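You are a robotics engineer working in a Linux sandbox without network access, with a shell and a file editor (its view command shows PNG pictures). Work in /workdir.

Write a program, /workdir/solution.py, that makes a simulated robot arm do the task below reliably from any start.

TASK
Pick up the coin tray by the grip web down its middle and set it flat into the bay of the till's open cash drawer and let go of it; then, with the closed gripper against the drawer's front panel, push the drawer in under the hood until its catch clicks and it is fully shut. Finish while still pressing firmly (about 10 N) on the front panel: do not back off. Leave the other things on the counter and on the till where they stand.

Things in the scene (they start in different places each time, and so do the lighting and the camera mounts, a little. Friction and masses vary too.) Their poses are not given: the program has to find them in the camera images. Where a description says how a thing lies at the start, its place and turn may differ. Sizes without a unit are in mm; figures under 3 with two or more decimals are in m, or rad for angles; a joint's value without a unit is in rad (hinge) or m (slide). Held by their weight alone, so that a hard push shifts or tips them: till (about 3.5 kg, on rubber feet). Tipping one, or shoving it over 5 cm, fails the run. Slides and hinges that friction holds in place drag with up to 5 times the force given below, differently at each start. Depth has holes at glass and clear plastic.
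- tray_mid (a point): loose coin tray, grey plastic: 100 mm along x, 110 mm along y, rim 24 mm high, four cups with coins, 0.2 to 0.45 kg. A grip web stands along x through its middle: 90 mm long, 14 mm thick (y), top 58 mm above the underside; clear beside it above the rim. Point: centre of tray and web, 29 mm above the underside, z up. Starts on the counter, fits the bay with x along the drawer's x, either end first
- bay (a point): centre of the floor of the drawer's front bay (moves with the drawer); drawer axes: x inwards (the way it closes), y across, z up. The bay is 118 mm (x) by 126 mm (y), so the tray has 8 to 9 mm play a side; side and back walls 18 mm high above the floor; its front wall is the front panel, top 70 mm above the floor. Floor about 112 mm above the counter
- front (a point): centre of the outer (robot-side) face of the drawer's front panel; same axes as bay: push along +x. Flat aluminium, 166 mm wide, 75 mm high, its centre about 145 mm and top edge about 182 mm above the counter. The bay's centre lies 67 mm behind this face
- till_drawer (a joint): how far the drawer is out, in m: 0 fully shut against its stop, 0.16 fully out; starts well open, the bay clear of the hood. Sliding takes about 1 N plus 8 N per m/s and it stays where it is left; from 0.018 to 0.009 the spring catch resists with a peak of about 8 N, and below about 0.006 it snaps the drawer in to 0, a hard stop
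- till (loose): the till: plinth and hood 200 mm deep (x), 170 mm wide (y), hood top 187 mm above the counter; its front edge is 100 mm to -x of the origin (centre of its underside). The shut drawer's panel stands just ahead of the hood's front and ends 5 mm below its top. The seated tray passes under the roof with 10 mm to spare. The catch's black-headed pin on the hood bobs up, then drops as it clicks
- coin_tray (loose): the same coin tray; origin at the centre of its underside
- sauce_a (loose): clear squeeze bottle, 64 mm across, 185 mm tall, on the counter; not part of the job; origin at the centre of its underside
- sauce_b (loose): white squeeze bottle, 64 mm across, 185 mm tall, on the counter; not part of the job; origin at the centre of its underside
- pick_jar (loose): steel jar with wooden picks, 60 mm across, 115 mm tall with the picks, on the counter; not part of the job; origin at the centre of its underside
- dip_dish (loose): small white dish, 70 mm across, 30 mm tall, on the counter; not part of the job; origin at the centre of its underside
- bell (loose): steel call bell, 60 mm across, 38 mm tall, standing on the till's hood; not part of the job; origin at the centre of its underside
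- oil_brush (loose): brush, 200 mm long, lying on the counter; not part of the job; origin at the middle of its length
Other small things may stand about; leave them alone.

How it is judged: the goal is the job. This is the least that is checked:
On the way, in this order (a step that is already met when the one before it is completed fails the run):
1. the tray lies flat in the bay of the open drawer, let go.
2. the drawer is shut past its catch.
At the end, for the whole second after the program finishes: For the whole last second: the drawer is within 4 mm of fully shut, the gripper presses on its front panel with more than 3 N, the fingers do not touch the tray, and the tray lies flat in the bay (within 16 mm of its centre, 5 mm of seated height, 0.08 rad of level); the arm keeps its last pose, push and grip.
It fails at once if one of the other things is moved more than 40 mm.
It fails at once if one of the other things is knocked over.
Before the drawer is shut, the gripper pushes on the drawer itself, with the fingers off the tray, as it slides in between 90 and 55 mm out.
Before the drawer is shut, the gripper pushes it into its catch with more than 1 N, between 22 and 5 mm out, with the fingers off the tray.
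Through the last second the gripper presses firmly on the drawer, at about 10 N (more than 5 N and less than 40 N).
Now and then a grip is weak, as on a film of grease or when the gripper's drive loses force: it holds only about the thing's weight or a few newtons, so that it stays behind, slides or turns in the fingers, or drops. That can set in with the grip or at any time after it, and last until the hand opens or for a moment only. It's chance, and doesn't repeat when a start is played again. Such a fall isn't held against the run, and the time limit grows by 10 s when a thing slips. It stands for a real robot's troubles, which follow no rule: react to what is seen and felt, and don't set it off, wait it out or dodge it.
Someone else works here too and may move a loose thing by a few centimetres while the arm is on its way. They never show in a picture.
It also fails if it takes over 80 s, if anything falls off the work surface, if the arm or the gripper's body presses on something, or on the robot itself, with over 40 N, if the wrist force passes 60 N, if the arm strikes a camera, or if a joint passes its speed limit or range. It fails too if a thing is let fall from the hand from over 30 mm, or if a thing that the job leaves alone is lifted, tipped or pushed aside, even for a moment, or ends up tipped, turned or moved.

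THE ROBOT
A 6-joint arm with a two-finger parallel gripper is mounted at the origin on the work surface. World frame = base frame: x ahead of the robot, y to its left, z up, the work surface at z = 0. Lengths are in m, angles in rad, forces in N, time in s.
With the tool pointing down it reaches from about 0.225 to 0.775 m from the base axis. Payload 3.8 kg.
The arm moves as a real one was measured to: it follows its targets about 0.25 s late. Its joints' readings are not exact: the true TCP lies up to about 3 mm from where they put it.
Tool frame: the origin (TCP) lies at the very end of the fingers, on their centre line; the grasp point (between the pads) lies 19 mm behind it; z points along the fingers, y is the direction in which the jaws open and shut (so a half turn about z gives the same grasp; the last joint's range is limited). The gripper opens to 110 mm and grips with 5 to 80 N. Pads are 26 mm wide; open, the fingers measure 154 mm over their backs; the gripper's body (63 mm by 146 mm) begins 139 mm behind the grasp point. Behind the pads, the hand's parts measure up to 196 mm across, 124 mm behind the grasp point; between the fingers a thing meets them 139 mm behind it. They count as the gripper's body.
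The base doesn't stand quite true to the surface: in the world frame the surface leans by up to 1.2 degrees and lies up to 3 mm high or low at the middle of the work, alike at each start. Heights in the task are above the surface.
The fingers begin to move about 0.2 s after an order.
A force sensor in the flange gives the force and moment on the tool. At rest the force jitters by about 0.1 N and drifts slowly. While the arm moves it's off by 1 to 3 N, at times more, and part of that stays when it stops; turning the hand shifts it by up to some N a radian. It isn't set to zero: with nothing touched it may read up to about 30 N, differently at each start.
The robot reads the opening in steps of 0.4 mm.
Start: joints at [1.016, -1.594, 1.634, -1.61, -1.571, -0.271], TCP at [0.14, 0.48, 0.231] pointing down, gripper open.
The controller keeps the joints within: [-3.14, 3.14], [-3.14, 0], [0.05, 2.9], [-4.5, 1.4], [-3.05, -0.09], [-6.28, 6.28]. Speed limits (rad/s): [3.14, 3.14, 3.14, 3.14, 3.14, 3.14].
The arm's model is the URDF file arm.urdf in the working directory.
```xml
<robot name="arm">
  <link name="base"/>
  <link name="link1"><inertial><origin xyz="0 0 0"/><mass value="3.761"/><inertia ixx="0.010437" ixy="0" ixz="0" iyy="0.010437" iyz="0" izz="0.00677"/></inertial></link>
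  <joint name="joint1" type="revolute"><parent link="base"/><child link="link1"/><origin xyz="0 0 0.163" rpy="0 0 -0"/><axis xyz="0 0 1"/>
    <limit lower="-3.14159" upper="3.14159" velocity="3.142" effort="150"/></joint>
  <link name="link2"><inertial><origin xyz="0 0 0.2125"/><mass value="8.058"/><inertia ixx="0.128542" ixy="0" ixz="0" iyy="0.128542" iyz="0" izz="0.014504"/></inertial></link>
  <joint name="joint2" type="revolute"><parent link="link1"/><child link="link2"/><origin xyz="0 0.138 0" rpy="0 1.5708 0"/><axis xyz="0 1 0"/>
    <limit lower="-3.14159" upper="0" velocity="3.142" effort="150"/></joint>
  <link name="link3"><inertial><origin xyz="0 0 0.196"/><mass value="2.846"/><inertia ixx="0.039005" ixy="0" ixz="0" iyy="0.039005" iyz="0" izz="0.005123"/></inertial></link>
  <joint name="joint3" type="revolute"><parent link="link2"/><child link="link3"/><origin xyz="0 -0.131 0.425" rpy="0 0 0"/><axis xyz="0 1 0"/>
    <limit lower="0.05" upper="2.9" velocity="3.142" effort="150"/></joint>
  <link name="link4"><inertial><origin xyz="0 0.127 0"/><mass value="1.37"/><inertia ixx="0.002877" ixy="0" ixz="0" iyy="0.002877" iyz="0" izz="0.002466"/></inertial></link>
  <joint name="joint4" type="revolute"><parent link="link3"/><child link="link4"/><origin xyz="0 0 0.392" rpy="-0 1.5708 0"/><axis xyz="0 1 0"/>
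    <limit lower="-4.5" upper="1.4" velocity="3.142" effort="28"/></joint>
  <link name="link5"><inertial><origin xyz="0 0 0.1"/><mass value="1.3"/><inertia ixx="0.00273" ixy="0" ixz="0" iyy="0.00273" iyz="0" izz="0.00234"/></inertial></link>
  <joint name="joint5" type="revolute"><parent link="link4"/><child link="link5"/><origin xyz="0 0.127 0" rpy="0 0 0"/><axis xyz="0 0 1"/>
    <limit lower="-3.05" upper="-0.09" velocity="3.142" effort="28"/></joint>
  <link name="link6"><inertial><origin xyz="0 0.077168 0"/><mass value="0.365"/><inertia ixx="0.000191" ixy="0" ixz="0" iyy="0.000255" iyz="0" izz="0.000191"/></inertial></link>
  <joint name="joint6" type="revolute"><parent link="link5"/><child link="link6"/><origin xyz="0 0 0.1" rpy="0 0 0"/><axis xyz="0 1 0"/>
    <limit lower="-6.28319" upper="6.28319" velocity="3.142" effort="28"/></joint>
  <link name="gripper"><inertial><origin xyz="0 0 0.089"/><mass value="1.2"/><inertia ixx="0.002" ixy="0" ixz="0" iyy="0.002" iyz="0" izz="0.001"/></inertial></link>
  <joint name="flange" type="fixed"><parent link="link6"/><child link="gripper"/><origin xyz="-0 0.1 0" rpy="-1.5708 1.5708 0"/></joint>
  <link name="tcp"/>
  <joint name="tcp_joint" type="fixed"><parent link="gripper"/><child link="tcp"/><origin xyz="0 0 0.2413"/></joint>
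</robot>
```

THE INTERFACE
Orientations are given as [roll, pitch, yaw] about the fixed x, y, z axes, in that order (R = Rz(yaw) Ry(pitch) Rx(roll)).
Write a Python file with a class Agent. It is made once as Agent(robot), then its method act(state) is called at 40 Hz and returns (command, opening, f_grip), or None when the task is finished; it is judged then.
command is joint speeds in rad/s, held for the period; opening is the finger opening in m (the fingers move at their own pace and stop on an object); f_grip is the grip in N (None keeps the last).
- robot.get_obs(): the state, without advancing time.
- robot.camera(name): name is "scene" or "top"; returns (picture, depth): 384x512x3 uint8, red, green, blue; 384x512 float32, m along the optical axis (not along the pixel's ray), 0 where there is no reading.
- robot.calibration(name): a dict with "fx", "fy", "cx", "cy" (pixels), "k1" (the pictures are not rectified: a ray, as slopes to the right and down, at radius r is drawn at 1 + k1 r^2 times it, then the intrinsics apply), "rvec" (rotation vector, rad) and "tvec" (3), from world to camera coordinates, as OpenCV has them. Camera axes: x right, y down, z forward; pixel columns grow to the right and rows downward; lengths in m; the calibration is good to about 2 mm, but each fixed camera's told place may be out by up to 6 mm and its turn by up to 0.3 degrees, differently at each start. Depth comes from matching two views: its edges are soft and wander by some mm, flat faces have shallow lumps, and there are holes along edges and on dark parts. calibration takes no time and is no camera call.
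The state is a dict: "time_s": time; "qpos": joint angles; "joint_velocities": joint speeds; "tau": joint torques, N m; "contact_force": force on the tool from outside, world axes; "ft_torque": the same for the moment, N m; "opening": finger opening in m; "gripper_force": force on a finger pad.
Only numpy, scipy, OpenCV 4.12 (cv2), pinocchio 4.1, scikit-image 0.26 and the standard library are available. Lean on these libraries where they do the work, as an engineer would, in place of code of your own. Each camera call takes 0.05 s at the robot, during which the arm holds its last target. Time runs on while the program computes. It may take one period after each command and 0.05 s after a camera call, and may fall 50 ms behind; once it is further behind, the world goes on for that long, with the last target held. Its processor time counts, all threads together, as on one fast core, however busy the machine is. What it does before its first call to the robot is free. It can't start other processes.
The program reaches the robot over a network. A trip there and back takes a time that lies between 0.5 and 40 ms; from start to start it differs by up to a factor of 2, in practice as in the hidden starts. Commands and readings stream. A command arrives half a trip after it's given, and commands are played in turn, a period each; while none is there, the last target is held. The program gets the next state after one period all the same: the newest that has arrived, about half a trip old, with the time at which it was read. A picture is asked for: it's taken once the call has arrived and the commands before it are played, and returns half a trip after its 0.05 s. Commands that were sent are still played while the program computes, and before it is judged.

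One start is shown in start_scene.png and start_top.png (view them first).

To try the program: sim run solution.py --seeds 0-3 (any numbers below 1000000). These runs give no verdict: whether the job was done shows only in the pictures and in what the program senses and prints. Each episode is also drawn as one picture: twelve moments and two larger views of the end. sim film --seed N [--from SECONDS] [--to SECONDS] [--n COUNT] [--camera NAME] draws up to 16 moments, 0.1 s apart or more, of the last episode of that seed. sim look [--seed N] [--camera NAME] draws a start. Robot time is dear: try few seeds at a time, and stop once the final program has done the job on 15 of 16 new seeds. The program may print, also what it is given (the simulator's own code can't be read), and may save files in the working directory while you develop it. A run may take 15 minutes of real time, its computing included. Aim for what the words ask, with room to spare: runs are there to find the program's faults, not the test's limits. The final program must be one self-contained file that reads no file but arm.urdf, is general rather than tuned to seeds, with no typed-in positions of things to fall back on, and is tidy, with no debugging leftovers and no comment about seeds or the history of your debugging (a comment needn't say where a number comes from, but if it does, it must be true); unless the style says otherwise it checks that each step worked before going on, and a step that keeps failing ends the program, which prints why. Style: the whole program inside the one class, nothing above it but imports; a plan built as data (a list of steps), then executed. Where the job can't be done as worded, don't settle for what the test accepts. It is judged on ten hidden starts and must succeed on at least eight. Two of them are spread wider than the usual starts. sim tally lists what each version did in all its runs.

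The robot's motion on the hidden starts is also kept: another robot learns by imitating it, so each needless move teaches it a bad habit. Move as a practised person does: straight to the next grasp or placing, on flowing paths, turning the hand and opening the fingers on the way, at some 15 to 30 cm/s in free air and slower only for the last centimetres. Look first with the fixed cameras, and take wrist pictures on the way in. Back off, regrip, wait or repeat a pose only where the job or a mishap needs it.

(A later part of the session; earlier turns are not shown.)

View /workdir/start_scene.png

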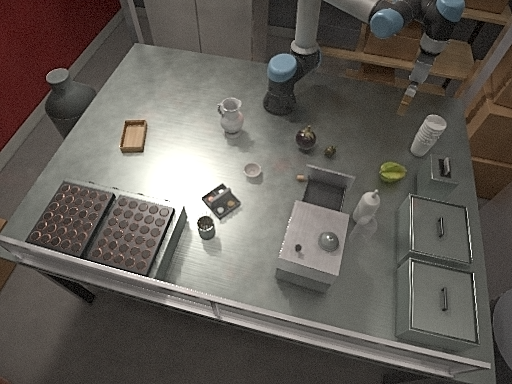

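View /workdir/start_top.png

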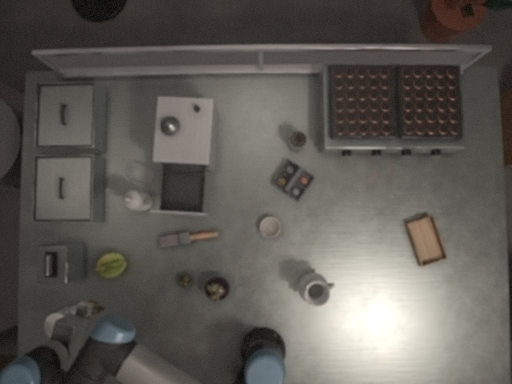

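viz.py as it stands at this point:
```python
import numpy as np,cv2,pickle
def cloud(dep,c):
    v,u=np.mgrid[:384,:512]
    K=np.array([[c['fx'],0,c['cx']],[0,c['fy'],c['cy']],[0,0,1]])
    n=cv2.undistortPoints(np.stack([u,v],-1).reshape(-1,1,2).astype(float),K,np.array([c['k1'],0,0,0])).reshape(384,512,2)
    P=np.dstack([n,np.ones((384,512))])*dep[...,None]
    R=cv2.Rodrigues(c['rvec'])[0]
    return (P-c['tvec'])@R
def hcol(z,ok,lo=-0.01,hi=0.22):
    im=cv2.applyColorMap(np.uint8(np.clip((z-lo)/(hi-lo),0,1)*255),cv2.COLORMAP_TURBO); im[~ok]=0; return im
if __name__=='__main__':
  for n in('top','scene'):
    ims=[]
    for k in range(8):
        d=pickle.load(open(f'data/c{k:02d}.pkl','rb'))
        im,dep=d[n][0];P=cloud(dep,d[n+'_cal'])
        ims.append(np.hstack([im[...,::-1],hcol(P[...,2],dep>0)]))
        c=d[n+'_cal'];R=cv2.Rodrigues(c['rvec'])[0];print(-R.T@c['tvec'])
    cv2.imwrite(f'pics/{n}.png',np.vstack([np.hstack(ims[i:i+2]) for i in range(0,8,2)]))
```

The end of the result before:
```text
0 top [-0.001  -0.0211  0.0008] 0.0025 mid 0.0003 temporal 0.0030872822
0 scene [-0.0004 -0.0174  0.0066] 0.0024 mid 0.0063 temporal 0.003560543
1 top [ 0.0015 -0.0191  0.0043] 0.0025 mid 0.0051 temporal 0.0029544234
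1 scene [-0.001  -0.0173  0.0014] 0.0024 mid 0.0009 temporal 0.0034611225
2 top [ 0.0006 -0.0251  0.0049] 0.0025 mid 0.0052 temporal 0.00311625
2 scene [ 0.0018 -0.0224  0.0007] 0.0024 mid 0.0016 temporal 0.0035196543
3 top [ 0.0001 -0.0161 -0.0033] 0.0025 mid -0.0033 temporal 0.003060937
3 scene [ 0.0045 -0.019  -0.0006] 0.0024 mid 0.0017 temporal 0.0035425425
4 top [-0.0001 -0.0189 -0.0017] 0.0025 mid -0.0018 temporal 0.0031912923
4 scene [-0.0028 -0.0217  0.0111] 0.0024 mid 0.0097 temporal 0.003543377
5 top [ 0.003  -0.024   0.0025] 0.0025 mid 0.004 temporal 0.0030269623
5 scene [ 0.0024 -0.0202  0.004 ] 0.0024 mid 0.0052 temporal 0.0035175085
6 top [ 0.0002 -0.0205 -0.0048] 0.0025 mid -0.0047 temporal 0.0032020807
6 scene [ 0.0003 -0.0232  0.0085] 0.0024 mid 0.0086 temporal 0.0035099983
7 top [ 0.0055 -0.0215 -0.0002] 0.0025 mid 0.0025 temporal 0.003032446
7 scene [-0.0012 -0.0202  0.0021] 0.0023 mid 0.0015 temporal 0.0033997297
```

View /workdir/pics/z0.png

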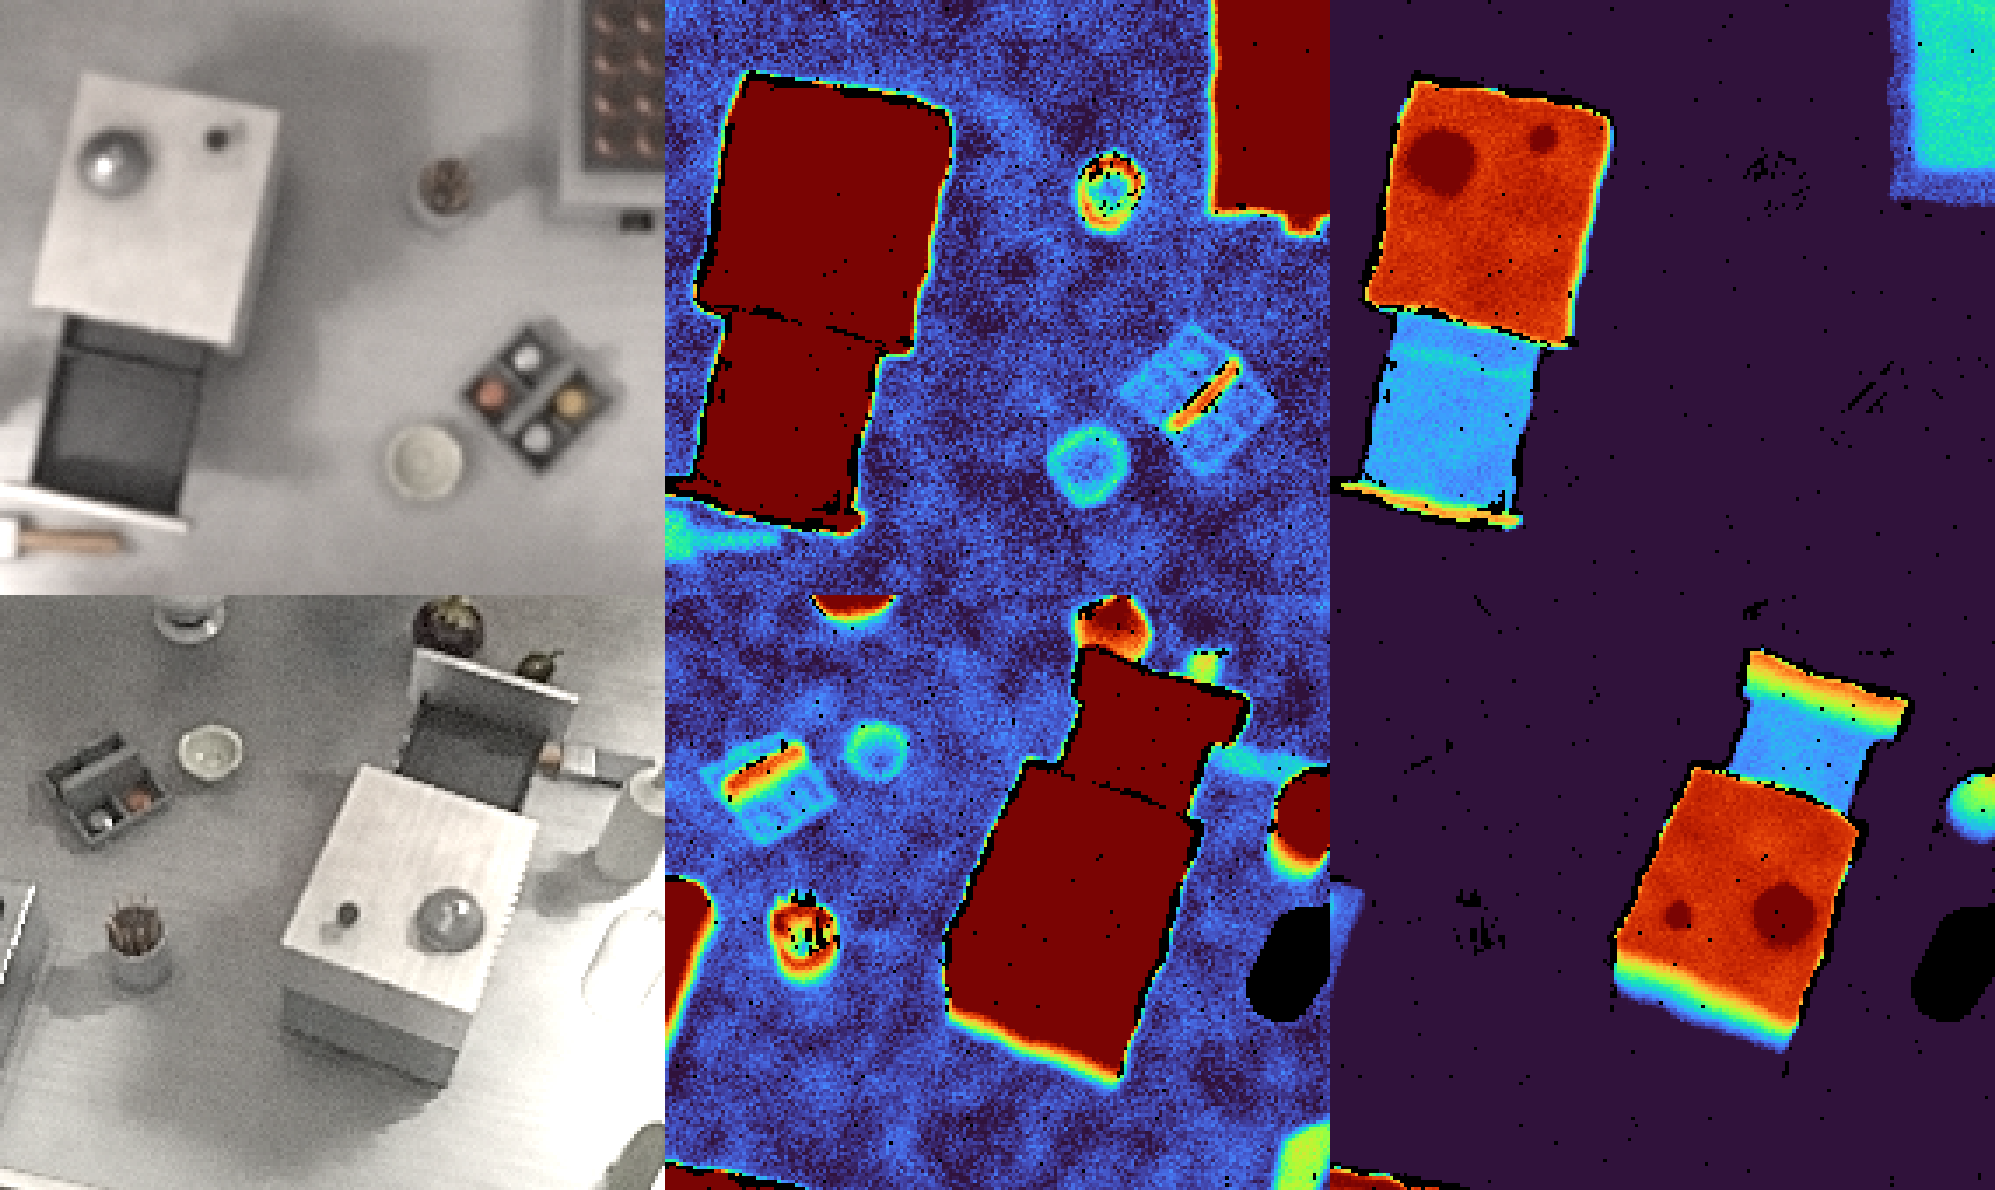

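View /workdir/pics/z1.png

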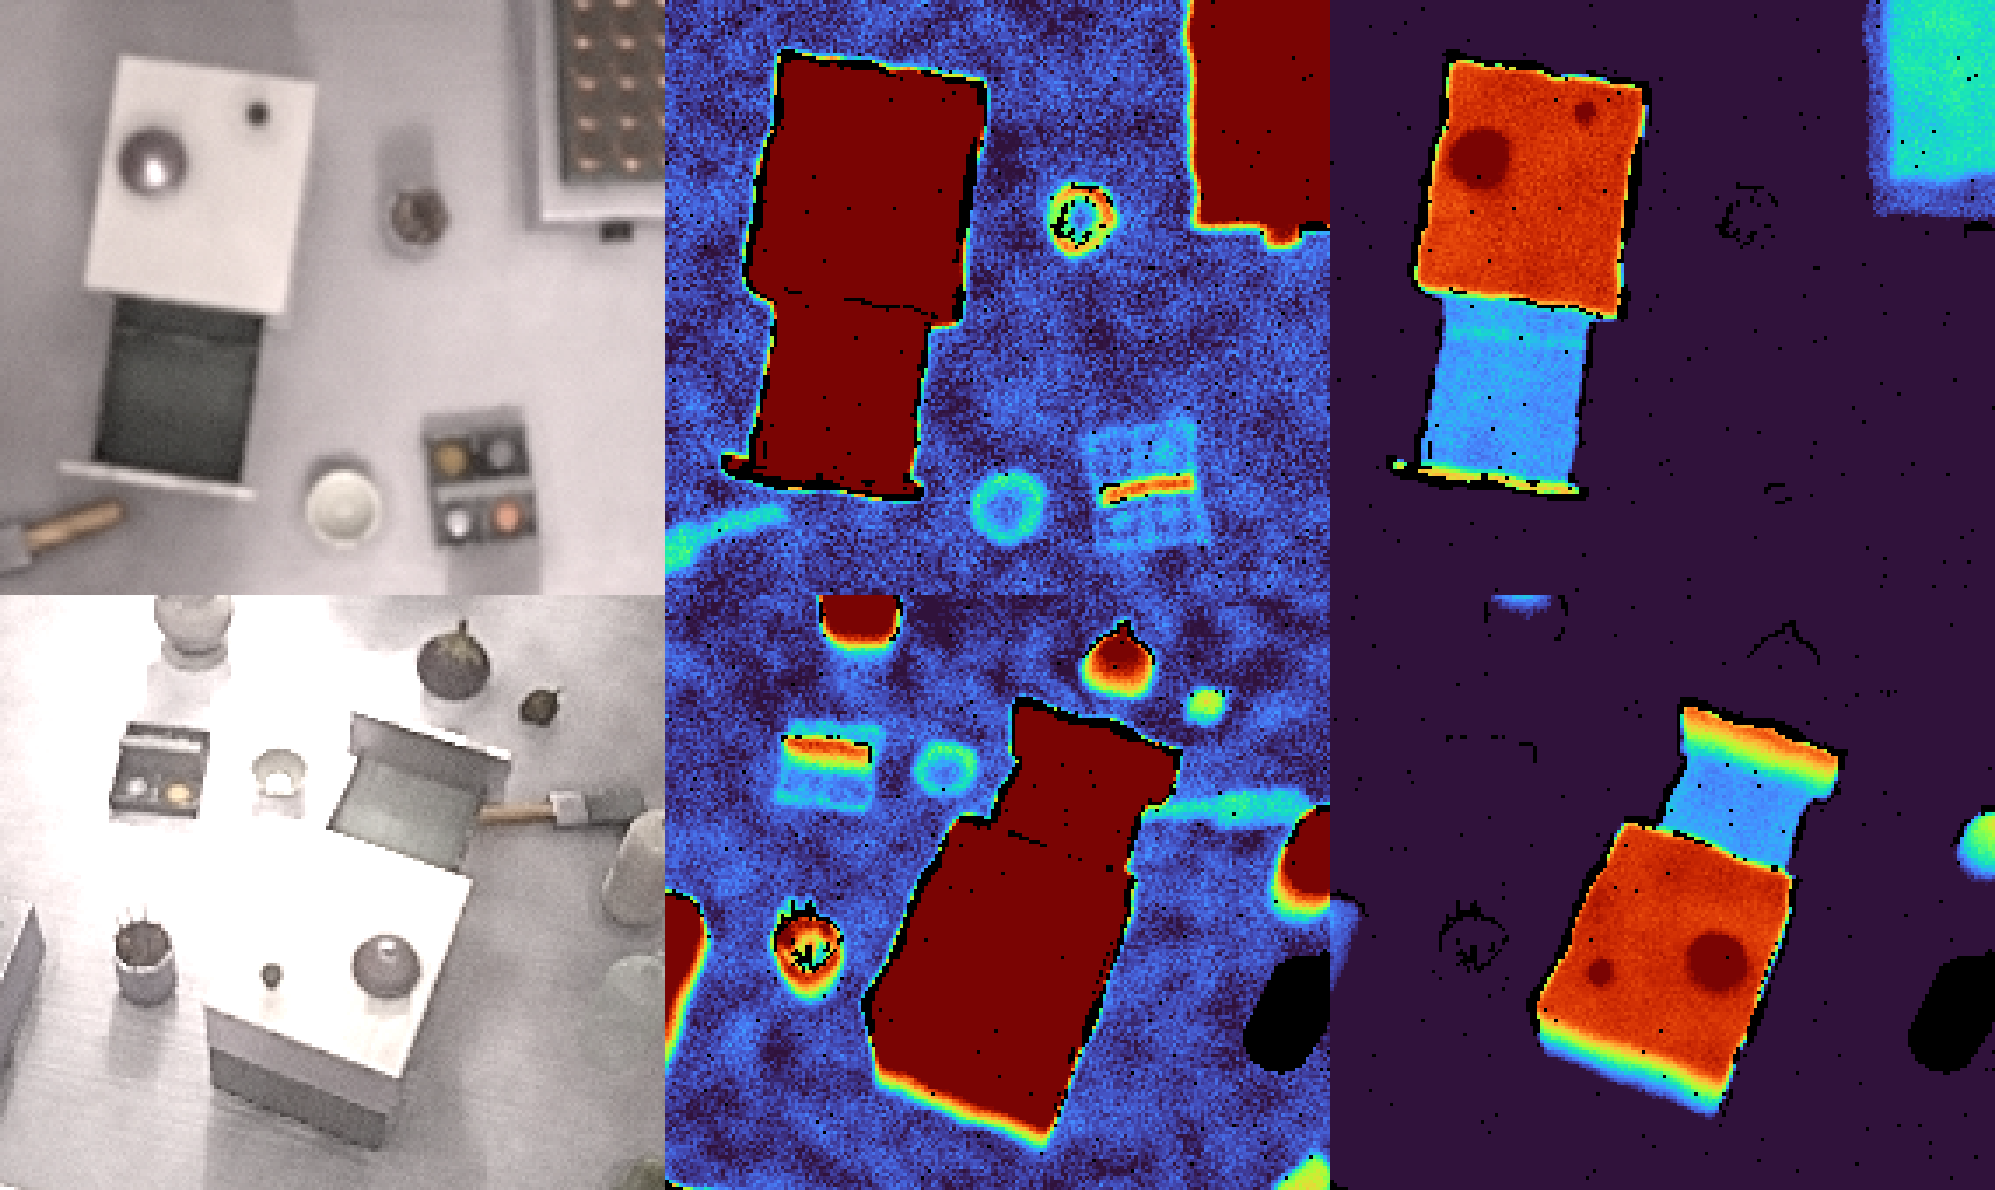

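```bash
cd /workdir; sim look --seed 0; sim look --seed 0 --camera foo; ls pics; cat > viz3.py <<'E'
from viz import *
d=pickle.load(open('data/c00.pkl','rb'))
rows=[]
for n,sl in(('top',np.s_[170:235,280:345]),('scene',np.s_[150:215,165:230])):
    r=[]
    for im,dep in d[n]:
        P=cloud(dep,d[n+'_cal']);r.append(np.vstack([np.uint8(np.clip(im[...,::-1]*1.7,0,255))[sl],hcol(P[...,2],dep>0,-.005,.07)[sl]]))
    rows.append(np.hstack(r))
cv2.imwrite('pics/z0.png',cv2.resize(np.hstack(rows),None,fx=5,fy=5,interpolation=cv2.INTER_NEAREST))
E
python3 viz3.py
```

View /workdir/pics/z0.png

```text
picture: /workdir/pics/look_1.png
look_1.png
scene.png
top.png
z0.png
z1.png
refused: cameras: scene, top
```

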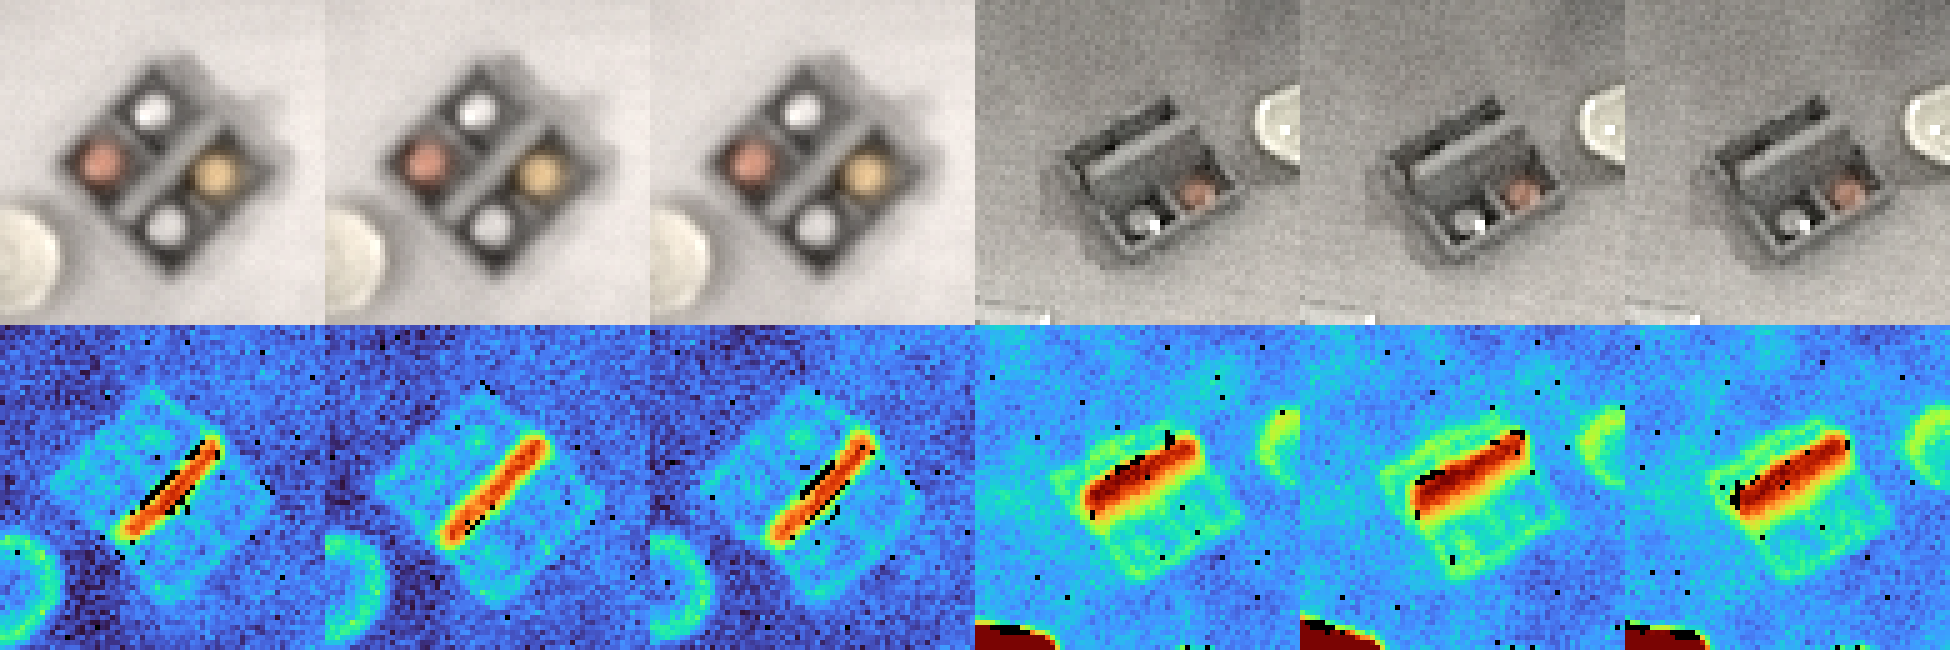

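```bash
cd /workdir; cat > per.py <<'E'
import time, pickle
from types import SimpleNamespace
import cv2, numpy as np
from scipy.spatial.transform import Rotation

class P:
    CELL=0.004
    MAP_CORNER=np.array([-0.1,-0.8]); MAP_SHAPE=(275,400)
    HOOD=[[-.1,-.085,.1,.1,.085,.187]]
    # drawer frame: origin on the counter below the front face
    DRAWER=[[0,-.083,.107,.008,.083,.182],[.008,-.067,.104,.2,.067,.112],
            [.008,-.067,.112,.2,-.063,.130],[.008,.063,.112,.2,.067,.130],[.126,-.063,.112,.130,.063,.130]]
    TRAY=[[-.05,-.055,0,.05,.055,.006],[-.045,-.007,0,.045,.007,.058],
          [-.05,-.055,0,-.047,.055,.024],[.047,-.055,0,.05,.055,.024],
          [-.05,-.055,0,.05,-.052,.024],[-.05,.052,0,.05,.055,.024],[-.0015,-.055,0,.0015,.055,.024]]
    def camera(self,cal,depth):
        v,u=np.mgrid[:384,:512].astype(np.float32)
        x,y=(u-cal['cx'])/cal['fx'],(v-cal['cy'])/cal['fy']
        s=1
        for _ in range(4): s=1/(1+cal['k1']*(x*x+y*y)*s*s)
        R=cv2.Rodrigues(cal['rvec'])[0]
        eye=-R.T@cal['tvec']
        rays=np.dstack([x*s,y*s,np.ones_like(x)])@R
        pts=(eye+rays[::3,::3]*depth[::3,::3,None]).reshape(-1,3)
        pts=pts[(np.hypot(pts[:,0],pts[:,1])<.8)&(pts[:,0]>.1)&(abs(pts[:,2])<.035)]
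        A=np.c_[pts[:,:2]-[.5,0],np.ones(len(pts))];m=np.ones(len(pts),bool)
        for t in(.012,.007,.005,.005):
            c=np.linalg.lstsq(A[m],pts[m,2],rcond=None)[0];m=abs(A@c-pts[:,2])<t
        Rc=Rotation.from_rotvec([c[1],-c[0],0]).as_matrix()
        eye=(eye-[.5,0,c[2]])@Rc+[.5,0,0]
        return SimpleNamespace(cal=cal,plane=c,eye=eye,R=R@Rc,rays=(rays@Rc).astype(np.float32))
    def project(self,cam,p):
        q=(p-cam.eye)@cam.R.T
        n=q[...,:2]/q[...,2:]
        n=n*(1+cam.cal['k1']*(n*n).sum(-1,keepdims=True))
        return n*[cam.cal['fx'],cam.cal['fy']]+[cam.cal['cx'],cam.cal['cy']]
    def hmap(self,cam,depth):
        p=cam.eye+cam.rays[depth>0]*depth[depth>0][:,None]
        ij=np.round((p[:,:2]-self.MAP_CORNER)/self.CELL).astype(int)
        ok=((ij>=0)&(ij<self.MAP_SHAPE)).all(1)&(p[:,2]<.25)
        H=np.full(self.MAP_SHAPE,-1,np.float32)
        np.maximum.at(H,tuple(ij[ok].T),p[ok,2].astype(np.float32))
        return np.where(H>-1,H,cv2.dilate(H,np.ones((2,2))))
    def find_tray(self,H,base=0):
        h=H-base
        bands=np.dstack([(h>.04)&(h<.068),(h>.007)&(h<.03),(h>-.5)&(h<.007)]).astype(np.float32)
        g=np.arange(-21,22)*self.CELL;X,Y=np.meshgrid(g,g,indexing='ij');best=(-9,)
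        for a in np.arange(0,np.pi,np.pi/18):
            x,y=abs(X*np.cos(a)+Y*np.sin(a)),abs(Y*np.cos(a)-X*np.sin(a))
            web=(x<.045)&(y<.007);body=(x<.05)&(y<.055)&(y>.012);ring=(np.maximum(x-.05,y-.055)>.004)&(np.maximum(x-.05,y-.055)<.014)
            T=sum(m[...,None]/m.sum()*np.array(w) for m,w in((web,[.4,0,0]),(body,[-.4,.4,-.2]),(ring,[-.2,0,.2])))
            _,s,_,(j,i)=cv2.minMaxLoc(cv2.matchTemplate(bands,T.astype(np.float32),cv2.TM_CCORR))
            best=max(best,(s,*(self.MAP_CORNER+(np.array([i,j])+21)*self.CELL),a))
        return best
    def find_till(self,H):
        m=cv2.morphologyEx(np.uint8((H>.175)&(H<.235)),cv2.MORPH_CLOSE,np.ones((3,3)))
        m=cv2.morphologyEx(m,cv2.MORPH_OPEN,cv2.getStructuringElement(cv2.MORPH_ELLIPSE,(9,9)))
        rects=[cv2.minAreaRect(c) for c in cv2.findContours(m,cv2.RETR_EXTERNAL,cv2.CHAIN_APPROX_SIMPLE)[0]]
        (j,i),size,ang=min(rects,key=lambda r:abs(np.sort(r[1])*self.CELL-[.17,.2]).sum())
        c=self.MAP_CORNER+np.array([i,j])*self.CELL
        pts=self.MAP_CORNER+np.argwhere((H>.102)&(H<.135))*self.CELL-c
        best=(0,)
        for k in range(4):
            a=(k*np.pi/2-np.radians(ang)+np.pi)%(2*np.pi)-np.pi
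            x,y=pts@[np.cos(a),np.sin(a)],pts@[-np.sin(a),np.cos(a)]
            x=x[(x<-.105)&(x>-.28)&(abs(y)<.05)]
            if len(x)>best[0]: best=(len(x),a,-np.percentile(x,2)-.1)
        return np.array([*c,0,0,0,best[1],best[2]])
    def cast(self,boxes,eye,rays):
        inv=1/rays
        near,far=[],[]
        for k in range(3):
            a=np.outer((boxes[:,k]-eye[k]).astype(np.float32),inv[k]);b=np.outer((boxes[:,k+3]-eye[k]).astype(np.float32),inv[k])
            near.append(np.minimum(a,b));far.append(np.maximum(a,b))
        t=np.maximum(np.maximum(near[0],near[1]),near[2])
        t[t>np.minimum(np.minimum(far[0],far[1]),far[2])]=np.inf
        box=t.argmin(0);n=np.arange(len(box));t=t[box,n]
        return t,box,np.where(near[2][box,n]==t,2,near[1][box,n]==t)
E
cat > t1.py <<'E'
from per import *
p=P()
for k in range(8):
    d=pickle.load(open(f'data/c{k:02d}.pkl','rb'))
    for n in('top','scene'):
        t=time.process_time()
        cam=p.camera(d[n+'_cal'],d[n][0][1]);H=p.hmap(cam,d[n][0][1]);t1=time.process_time()
        tr=p.find_tray(H);t2=time.process_time()
        print(k,n,np.round(tr,3),np.round(p.find_till(H),3),round(t1-t,3),round(t2-t1,3))
E
OMP_NUM_THREADS=1 python3 t1.py
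```

```text
0 top [ 0.646  0.488 -0.192  2.443] [ 0.643  0.151  0.     0.     0.    -0.197  0.151] 0.023 0.195
0 scene [ 0.775  0.488 -0.192  2.443] [ 0.636  0.151  0.     0.     0.    -0.18   0.143] 0.016 0.191
1 top [ 0.728  0.484 -0.152  0.873] [ 0.683  0.084  0.     0.     0.    -0.161  0.145] 0.018 0.191
1 scene [ 0.803  0.472 -0.144  0.698] [ 0.671  0.086  0.     0.     0.    -0.142  0.142] 0.017 0.193
2 top [ 0.657  0.372 -0.2    1.047] [0.684 0.09  0.    0.    0.    0.048 0.134] 0.018 0.192
2 scene [ 0.781  0.376 -0.188  1.047] [0.682 0.094 0.    0.    0.    0.    0.134] 0.017 0.192
3 top [ 0.731  0.516 -0.192  1.571] [0.723 0.127 0.    0.    0.    0.197 0.137] 0.019 0.198
3 scene [ 0.756  0.52  -0.2    1.571] [0.73  0.121 0.    0.    0.    0.175 0.138] 0.017 0.194
4 top [ 0.662  0.416 -0.148  1.745] [ 0.683  0.099  0.     0.     0.    -0.157  0.147] 0.017 0.185
4 scene [ 0.679  0.412 -0.148  1.571] [ 0.676  0.096  0.     0.     0.    -0.142  0.14 ] 0.018 0.189
5 top [ 0.804  0.396 -0.232  0.   ] [ 0.72  -0.039  0.     0.     0.    -0.053  0.152] 0.018 0.192
5 scene [ 0.709  0.4   -0.232  0.   ] [ 0.719 -0.038  0.     0.     0.    -0.062  0.148] 0.018 0.191
6 top [ 0.571  0.464 -0.28   1.571] [ 0.634  0.257  0.     0.     0.    -0.095  0.135] 0.018 0.192
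6 scene [ 0.695  0.472 -0.272  1.745] [ 0.636  0.255  0.     0.     0.    -0.067  0.133] 0.018 0.192
7 top [ 0.748  0.396 -0.344  1.92 ] [ 0.697  0.083  0.     0.     0.    -0.124  0.141] 0.022 0.189
7 scene [ 0.704  0.388 -0.34   1.92 ] [ 0.689  0.082  0.     0.     0.    -0.128  0.138] 0.019 0.191
```

```bash
cd /workdir; cat >> per.py <<'E'
    def boxes(self,kind,pose):
        if kind=='tray': return np.array(self.TRAY)
        return np.vstack([self.HOOD,np.array(self.DRAWER)-np.tile([.108+pose[6],0,0],2)])
    WC=1.;WD=1.
    def fit(self,cam,pic,depth,kind,pose,sigma,floor,iters=6,dbg=None):
        pose=np.array(pose,float);prior=pose.copy();n=len(pose)
        b=self.boxes(kind,pose)
        corners=np.concatenate([b[:,[i,j,k]] for i in(0,3) for j in(1,4) for k in(2,5)])
        R=Rotation.from_euler('xyz',pose[3:6]).as_matrix()
        uv=self.project(cam,corners@R.T+pose[:3])
        lo=np.maximum(uv.min(0).astype(int)-6,0);hi=np.minimum(uv.max(0).astype(int)+8,[512,384])
        roi=np.s_[lo[1]:hi[1],lo[0]:hi[0]];w,h=hi-lo
        rays=cam.rays[roi];d=depth[roi]
        fine=cv2.resize(rays,None,fx=2,fy=2).reshape(-1,3)
        grey=np.log(pic[roi].mean(2,dtype=np.float32)+20)
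        seen=np.maximum(cam.eye[2]+rays[...,2]*d,floor)
        blur=lambda a,s:cv2.GaussianBlur(cv2.resize(a.reshape(2*h,2*w).astype(np.float32),(w,h),interpolation=cv2.INTER_AREA),(0,0),s)
        sharp=.9 if cam.eye[0]<.8 else .5
        for it in range(iters):
            R=Rotation.from_euler('xyz',pose[3:6]).as_matrix()
            t,box,axis=self.cast(self.boxes(kind,pose),(cam.eye-pose[:3])@R,np.ascontiguousarray((fine@R.astype(np.float32)).T))
            hit=np.isfinite(t)
            z=np.where(hit,np.maximum(cam.eye[2]+fine[:,2]*t,floor),floor)
            model=blur(z,1.0);cover=blur(hit,1.0)
            # nearest surface round each pixel
            tn=cv2.erode(np.where(hit,t,9).reshape(2*h,2*w).astype(np.float32),np.ones((9,9)))[::2,::2]
            m=tn<9
            front=m&(d>0)&(d<tn-.025)
            use=m&~(cv2.dilate(np.uint8(front),np.ones((3,3)))>0)
            label=np.where(hit,box*3+axis+1,0)
            big=cv2.resize(grey,None,fx=2,fy=2).ravel()
            mean=np.bincount(label,big)/np.maximum(np.bincount(label),1)
            out=np.float32(cover<.1)
            back=cv2.GaussianBlur(grey*out,(0,0),2)/(cv2.GaussianBlur(out,(0,0),2)+1e-6)
            shade=blur(np.where(hit,mean[label],cv2.resize(back,None,fx=2,fy=2).ravel()),sharp)
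            pts=cam.eye+rays[use]*tn[use][:,None]
            vel=np.zeros((n,len(pts),3))
            for k in range(3):
                vel[k,:,k]=1
                vel[3+k]=np.cross(R[:,k] if k<2 else [0,0,1],pts-pose[:3])
            if n>6:
                dr=cv2.dilate(np.uint8(hit&(box>0)).reshape(2*h,2*w),np.ones((9,9)))[::2,::2]>0
                hood=cv2.dilate(np.uint8(hit&(box==0)).reshape(2*h,2*w),np.ones((9,9)))[::2,::2]>0
                vel[6]=-R[:,0]*(dr&~hood)[use][:,None]
            vc=vel@cam.R.T;q=(pts-cam.eye)@cam.R.T
            flow=cam.cal['fx']*(vc[...,:2]-vc[...,2:]*q[:,:2]/q[:,2:])/q[:,2:]
            A=np.diag(1/np.square(sigma));g=A@(prior-pose)
            for obs,ref,noise,ok,lift,W in((seen,model,.004,d[use]>0,cover[use],self.WD),(grey,shade,.08,1,0,self.WC)):
                gv,gu=np.gradient(ref)
                J=vel[...,2]*lift-flow[...,0]*gu[use]-flow[...,1]*gv[use]
                r=(obs-ref)[use]
                var=noise**2+(gu[use]**2+gv[use]**2)*(.8 if obs is seen else .3)**2
                wt=W*ok/(var+r*r/4)/10
                A+=(J*wt)@J.T;g+=(J*wt)@r
            step=np.linalg.solve(A,g)
            pose+=step*1.3
            if dbg is not None and it==iters-1:
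                dbg.append((seen,model,grey,shade,use&(d>0)))
        inner=use&(d>0)&(cover>.5)
        return pose,np.mean(abs(seen-model)[inner]<.012),inner.sum()/(cover>.5).sum()
E
cat > t2.py <<'E'
from per import *
import sys
from viz import hcol
np.set_printoptions(suppress=True,linewidth=200,precision=1)
p=P();res={};ims=[]
if len(sys.argv)>1:p.WD,p.WC=map(float,sys.argv[1:3])
rel=[];fr=[]
for k in range(8):
    d=pickle.load(open(f'data/c{k:02d}.pkl','rb'))
    for n in('top','scene'):
        cam=p.camera(d[n+'_cal'],d[n][0][1]);H=p.hmap(cam,d[n][0][1])
        s,x,y,a=p.find_tray(H);tl=p.find_till(H);dbg=[]
        t=time.process_time()
        A=[p.fit(cam,*f,'tray',[x,y,0,0,0,a],[.02,.02,1e-4,1e-4,1e-4,.3],0,8,dbg) for f in d[n]];t1=time.process_time()
        B=[p.fit(cam,*f,'till',tl,[.02,.02,1e-4,1e-4,1e-4,.3,.02],.07,8,dbg) for f in d[n]];t2=time.process_time()
        a=np.array([x[0] for x in A]);b=np.array([x[0] for x in B])
        res[k,n]=(cam,a.mean(0),b.mean(0));fr.append(np.r_[a.std(0)[[0,1,5]],b.std(0)[[0,1,5,6]]])
        if len(sys.argv)==1:print(k,n,a.mean(0)[[0,1,5]]*1e3,b.mean(0)[[0,1,5,6]]*1e3,np.round(A[0][1:],2)*100,np.round(B[0][1:],2)*100,round((t1-t)/24,4),round((t2-t1)/24,4))
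        if k in(0,4):
            row=[]
            for (se,mo,g,sh,u),hi in((dbg[0],.07),(dbg[3],.2)):
                G=lambda g:np.uint8(np.clip((np.exp(g)-20)*1.4,0,255))[...,None].repeat(3,2)
                im=np.vstack([np.hstack([hcol(se,u,0,hi),hcol(mo,u,0,hi)]),np.hstack([G(g),G(sh)])])
                row.append(cv2.resize(im,(480,600),interpolation=cv2.INTER_NEAREST))
            ims.append(np.hstack(row))
    (_,a,b),(_,a2,b2)=res[k,'top'],res[k,'scene']
    da=a-a2;da[5]=(da[5]+np.pi/2)%np.pi-np.pi/2
    rel.append(np.r_[(da-(b-b2)[:6])[[0,1]],da[5],(b-b2)[[0,1,5,6]]]*1e3)
print(np.array(rel));print('mean',np.mean(rel,0),'sd',np.std(rel,0),'frame sd',np.mean(fr,0)*1e3)
cv2.imwrite('pics/z0.png',np.vstack([np.hstack(ims[:2]),np.hstack(ims[2:])]))
pickle.dump(res,open('res.pkl','wb'))
E
export OMP_NUM_THREADS=1; python3 t2.py 1 0 | tail -1;python3 t2.py 0 1|tail -1; python3 t2.py
```

View /workdir/pics/z0.png

```text
mean [ -1.9  -2.1 -11.8   2.4   0.3  -1.1   0.5] sd [ 2.5  2.  29.3  4.8  4.   6.4  1.6] frame sd [ 0.3  0.4 11.6  0.2  0.3  2.9  0.4]
mean [-3.4 -0.8 -4.8  0.2 -0.3 -4.7 -1.4] sd [3.3 3.  8.9 5.4 3.4 4.  3.3] frame sd [0.1 0.1 0.8 0.  0.  0.2 0. ]
0 top [ 489.1 -191.8 2376.2] [ 639.7  150.4 -195.3  152.2] [98. 96.] [93. 91.] 0.0014 0.0066
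0 scene [ 488.2 -190.7 2391. ] [ 636.6  150.5 -196.4  150.6] [99. 97.] [94. 90.] 0.0012 0.0055
1 top [ 484.4 -149.2  805.3] [ 680.4   81.5 -164.4  147.5] [99. 99.] [93. 91.] 0.0014 0.0065
1 scene [ 476.3 -146.8  792.6] [ 671.7   84.9 -156.9  149.7] [99. 98.] [95. 93.] 0.0011 0.0063
2 top [ 373.6 -196.8  992.4] [681.8  87.8  28.4 137.9] [95. 98.] [93. 90.] 0.0014 0.0044
2 scene [ 376.1 -193.2 1005.3] [681.5  91.8  34.7 138. ] [97. 99.] [95. 93.] 0.0011 0.0047
3 top [ 515.3 -188.2 1563.3] [720.7 125.7 182.4 140.5] [ 96. 100.] [92. 92.] 0.0011 0.006
3 scene [ 524.8 -192.4 1590.2] [729.8 119.2 184.2 141.9] [98. 96.] [93. 93.] 0.0011 0.0044
4 top [ 412.4 -146.3 1675.2] [ 680.8   99.1 -170.4  148.9] [97. 98.] [93. 91.] 0.0012 0.0053
4 scene [ 413.  -146.  1676.2] [ 677.5   96.6 -170.7  147. ] [100.  98.] [94. 93.] 0.001 0.0066
5 top [ 397.  -232.8   29. ] [717.8 -38.4 -48.2 154.5] [99. 99.] [90. 91.] 0.0011 0.0049
5 scene [ 404.4 -231.    42.1] [719.5 -37.  -43.3 154.5] [90. 89.] [95. 94.] 0.001 0.0058
6 top [ 465.  -276.  1702.6] [633.1 255.  -85.  138.1] [98. 99.] [93. 92.] 0.0011 0.005
6 scene [ 474.2 -277.  1695.8] [634.1 251.1 -77.5 136.7] [93. 95.] [95. 90.] 0.001 0.005
7 top [ 394.9 -342.2 1970.2] [ 697.6   78.5 -109.7  144.3] [97. 99.] [92. 90.] 0.0014 0.006
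7 scene [ 387.9 -336.3 1962.9] [ 690.4   83.  -111.3  143.7] [99. 97.] [95. 92.] 0.001 0.0059
[[ -2.2  -1.  -14.8   3.1  -0.1   1.2   1.6]
 [ -0.6   1.1  12.8   8.7  -3.4  -7.5  -2.1]
 [ -2.7   0.3 -13.    0.3  -4.   -6.3  -0.2]
 [ -0.4  -2.2 -26.9  -9.1   6.5  -1.9  -1.4]
 [ -3.9  -2.8  -0.9   3.3   2.5   0.3   1.9]
 [ -5.6  -0.4 -13.1  -1.8  -1.4  -5.   -0. ]
 [ -8.2  -2.9   6.8  -1.    3.9  -7.6   1.4]
 [ -0.2  -1.4   7.3   7.2  -4.5   1.6   0.6]]
mean [-3.  -1.2 -5.2  1.3 -0.1 -3.1  0.2] sd [ 2.6  1.4 12.9  5.3  3.8  3.7  1.3] frame sd [0.2 0.3 4.3 0.2 0.1 1.3 0.3]
```

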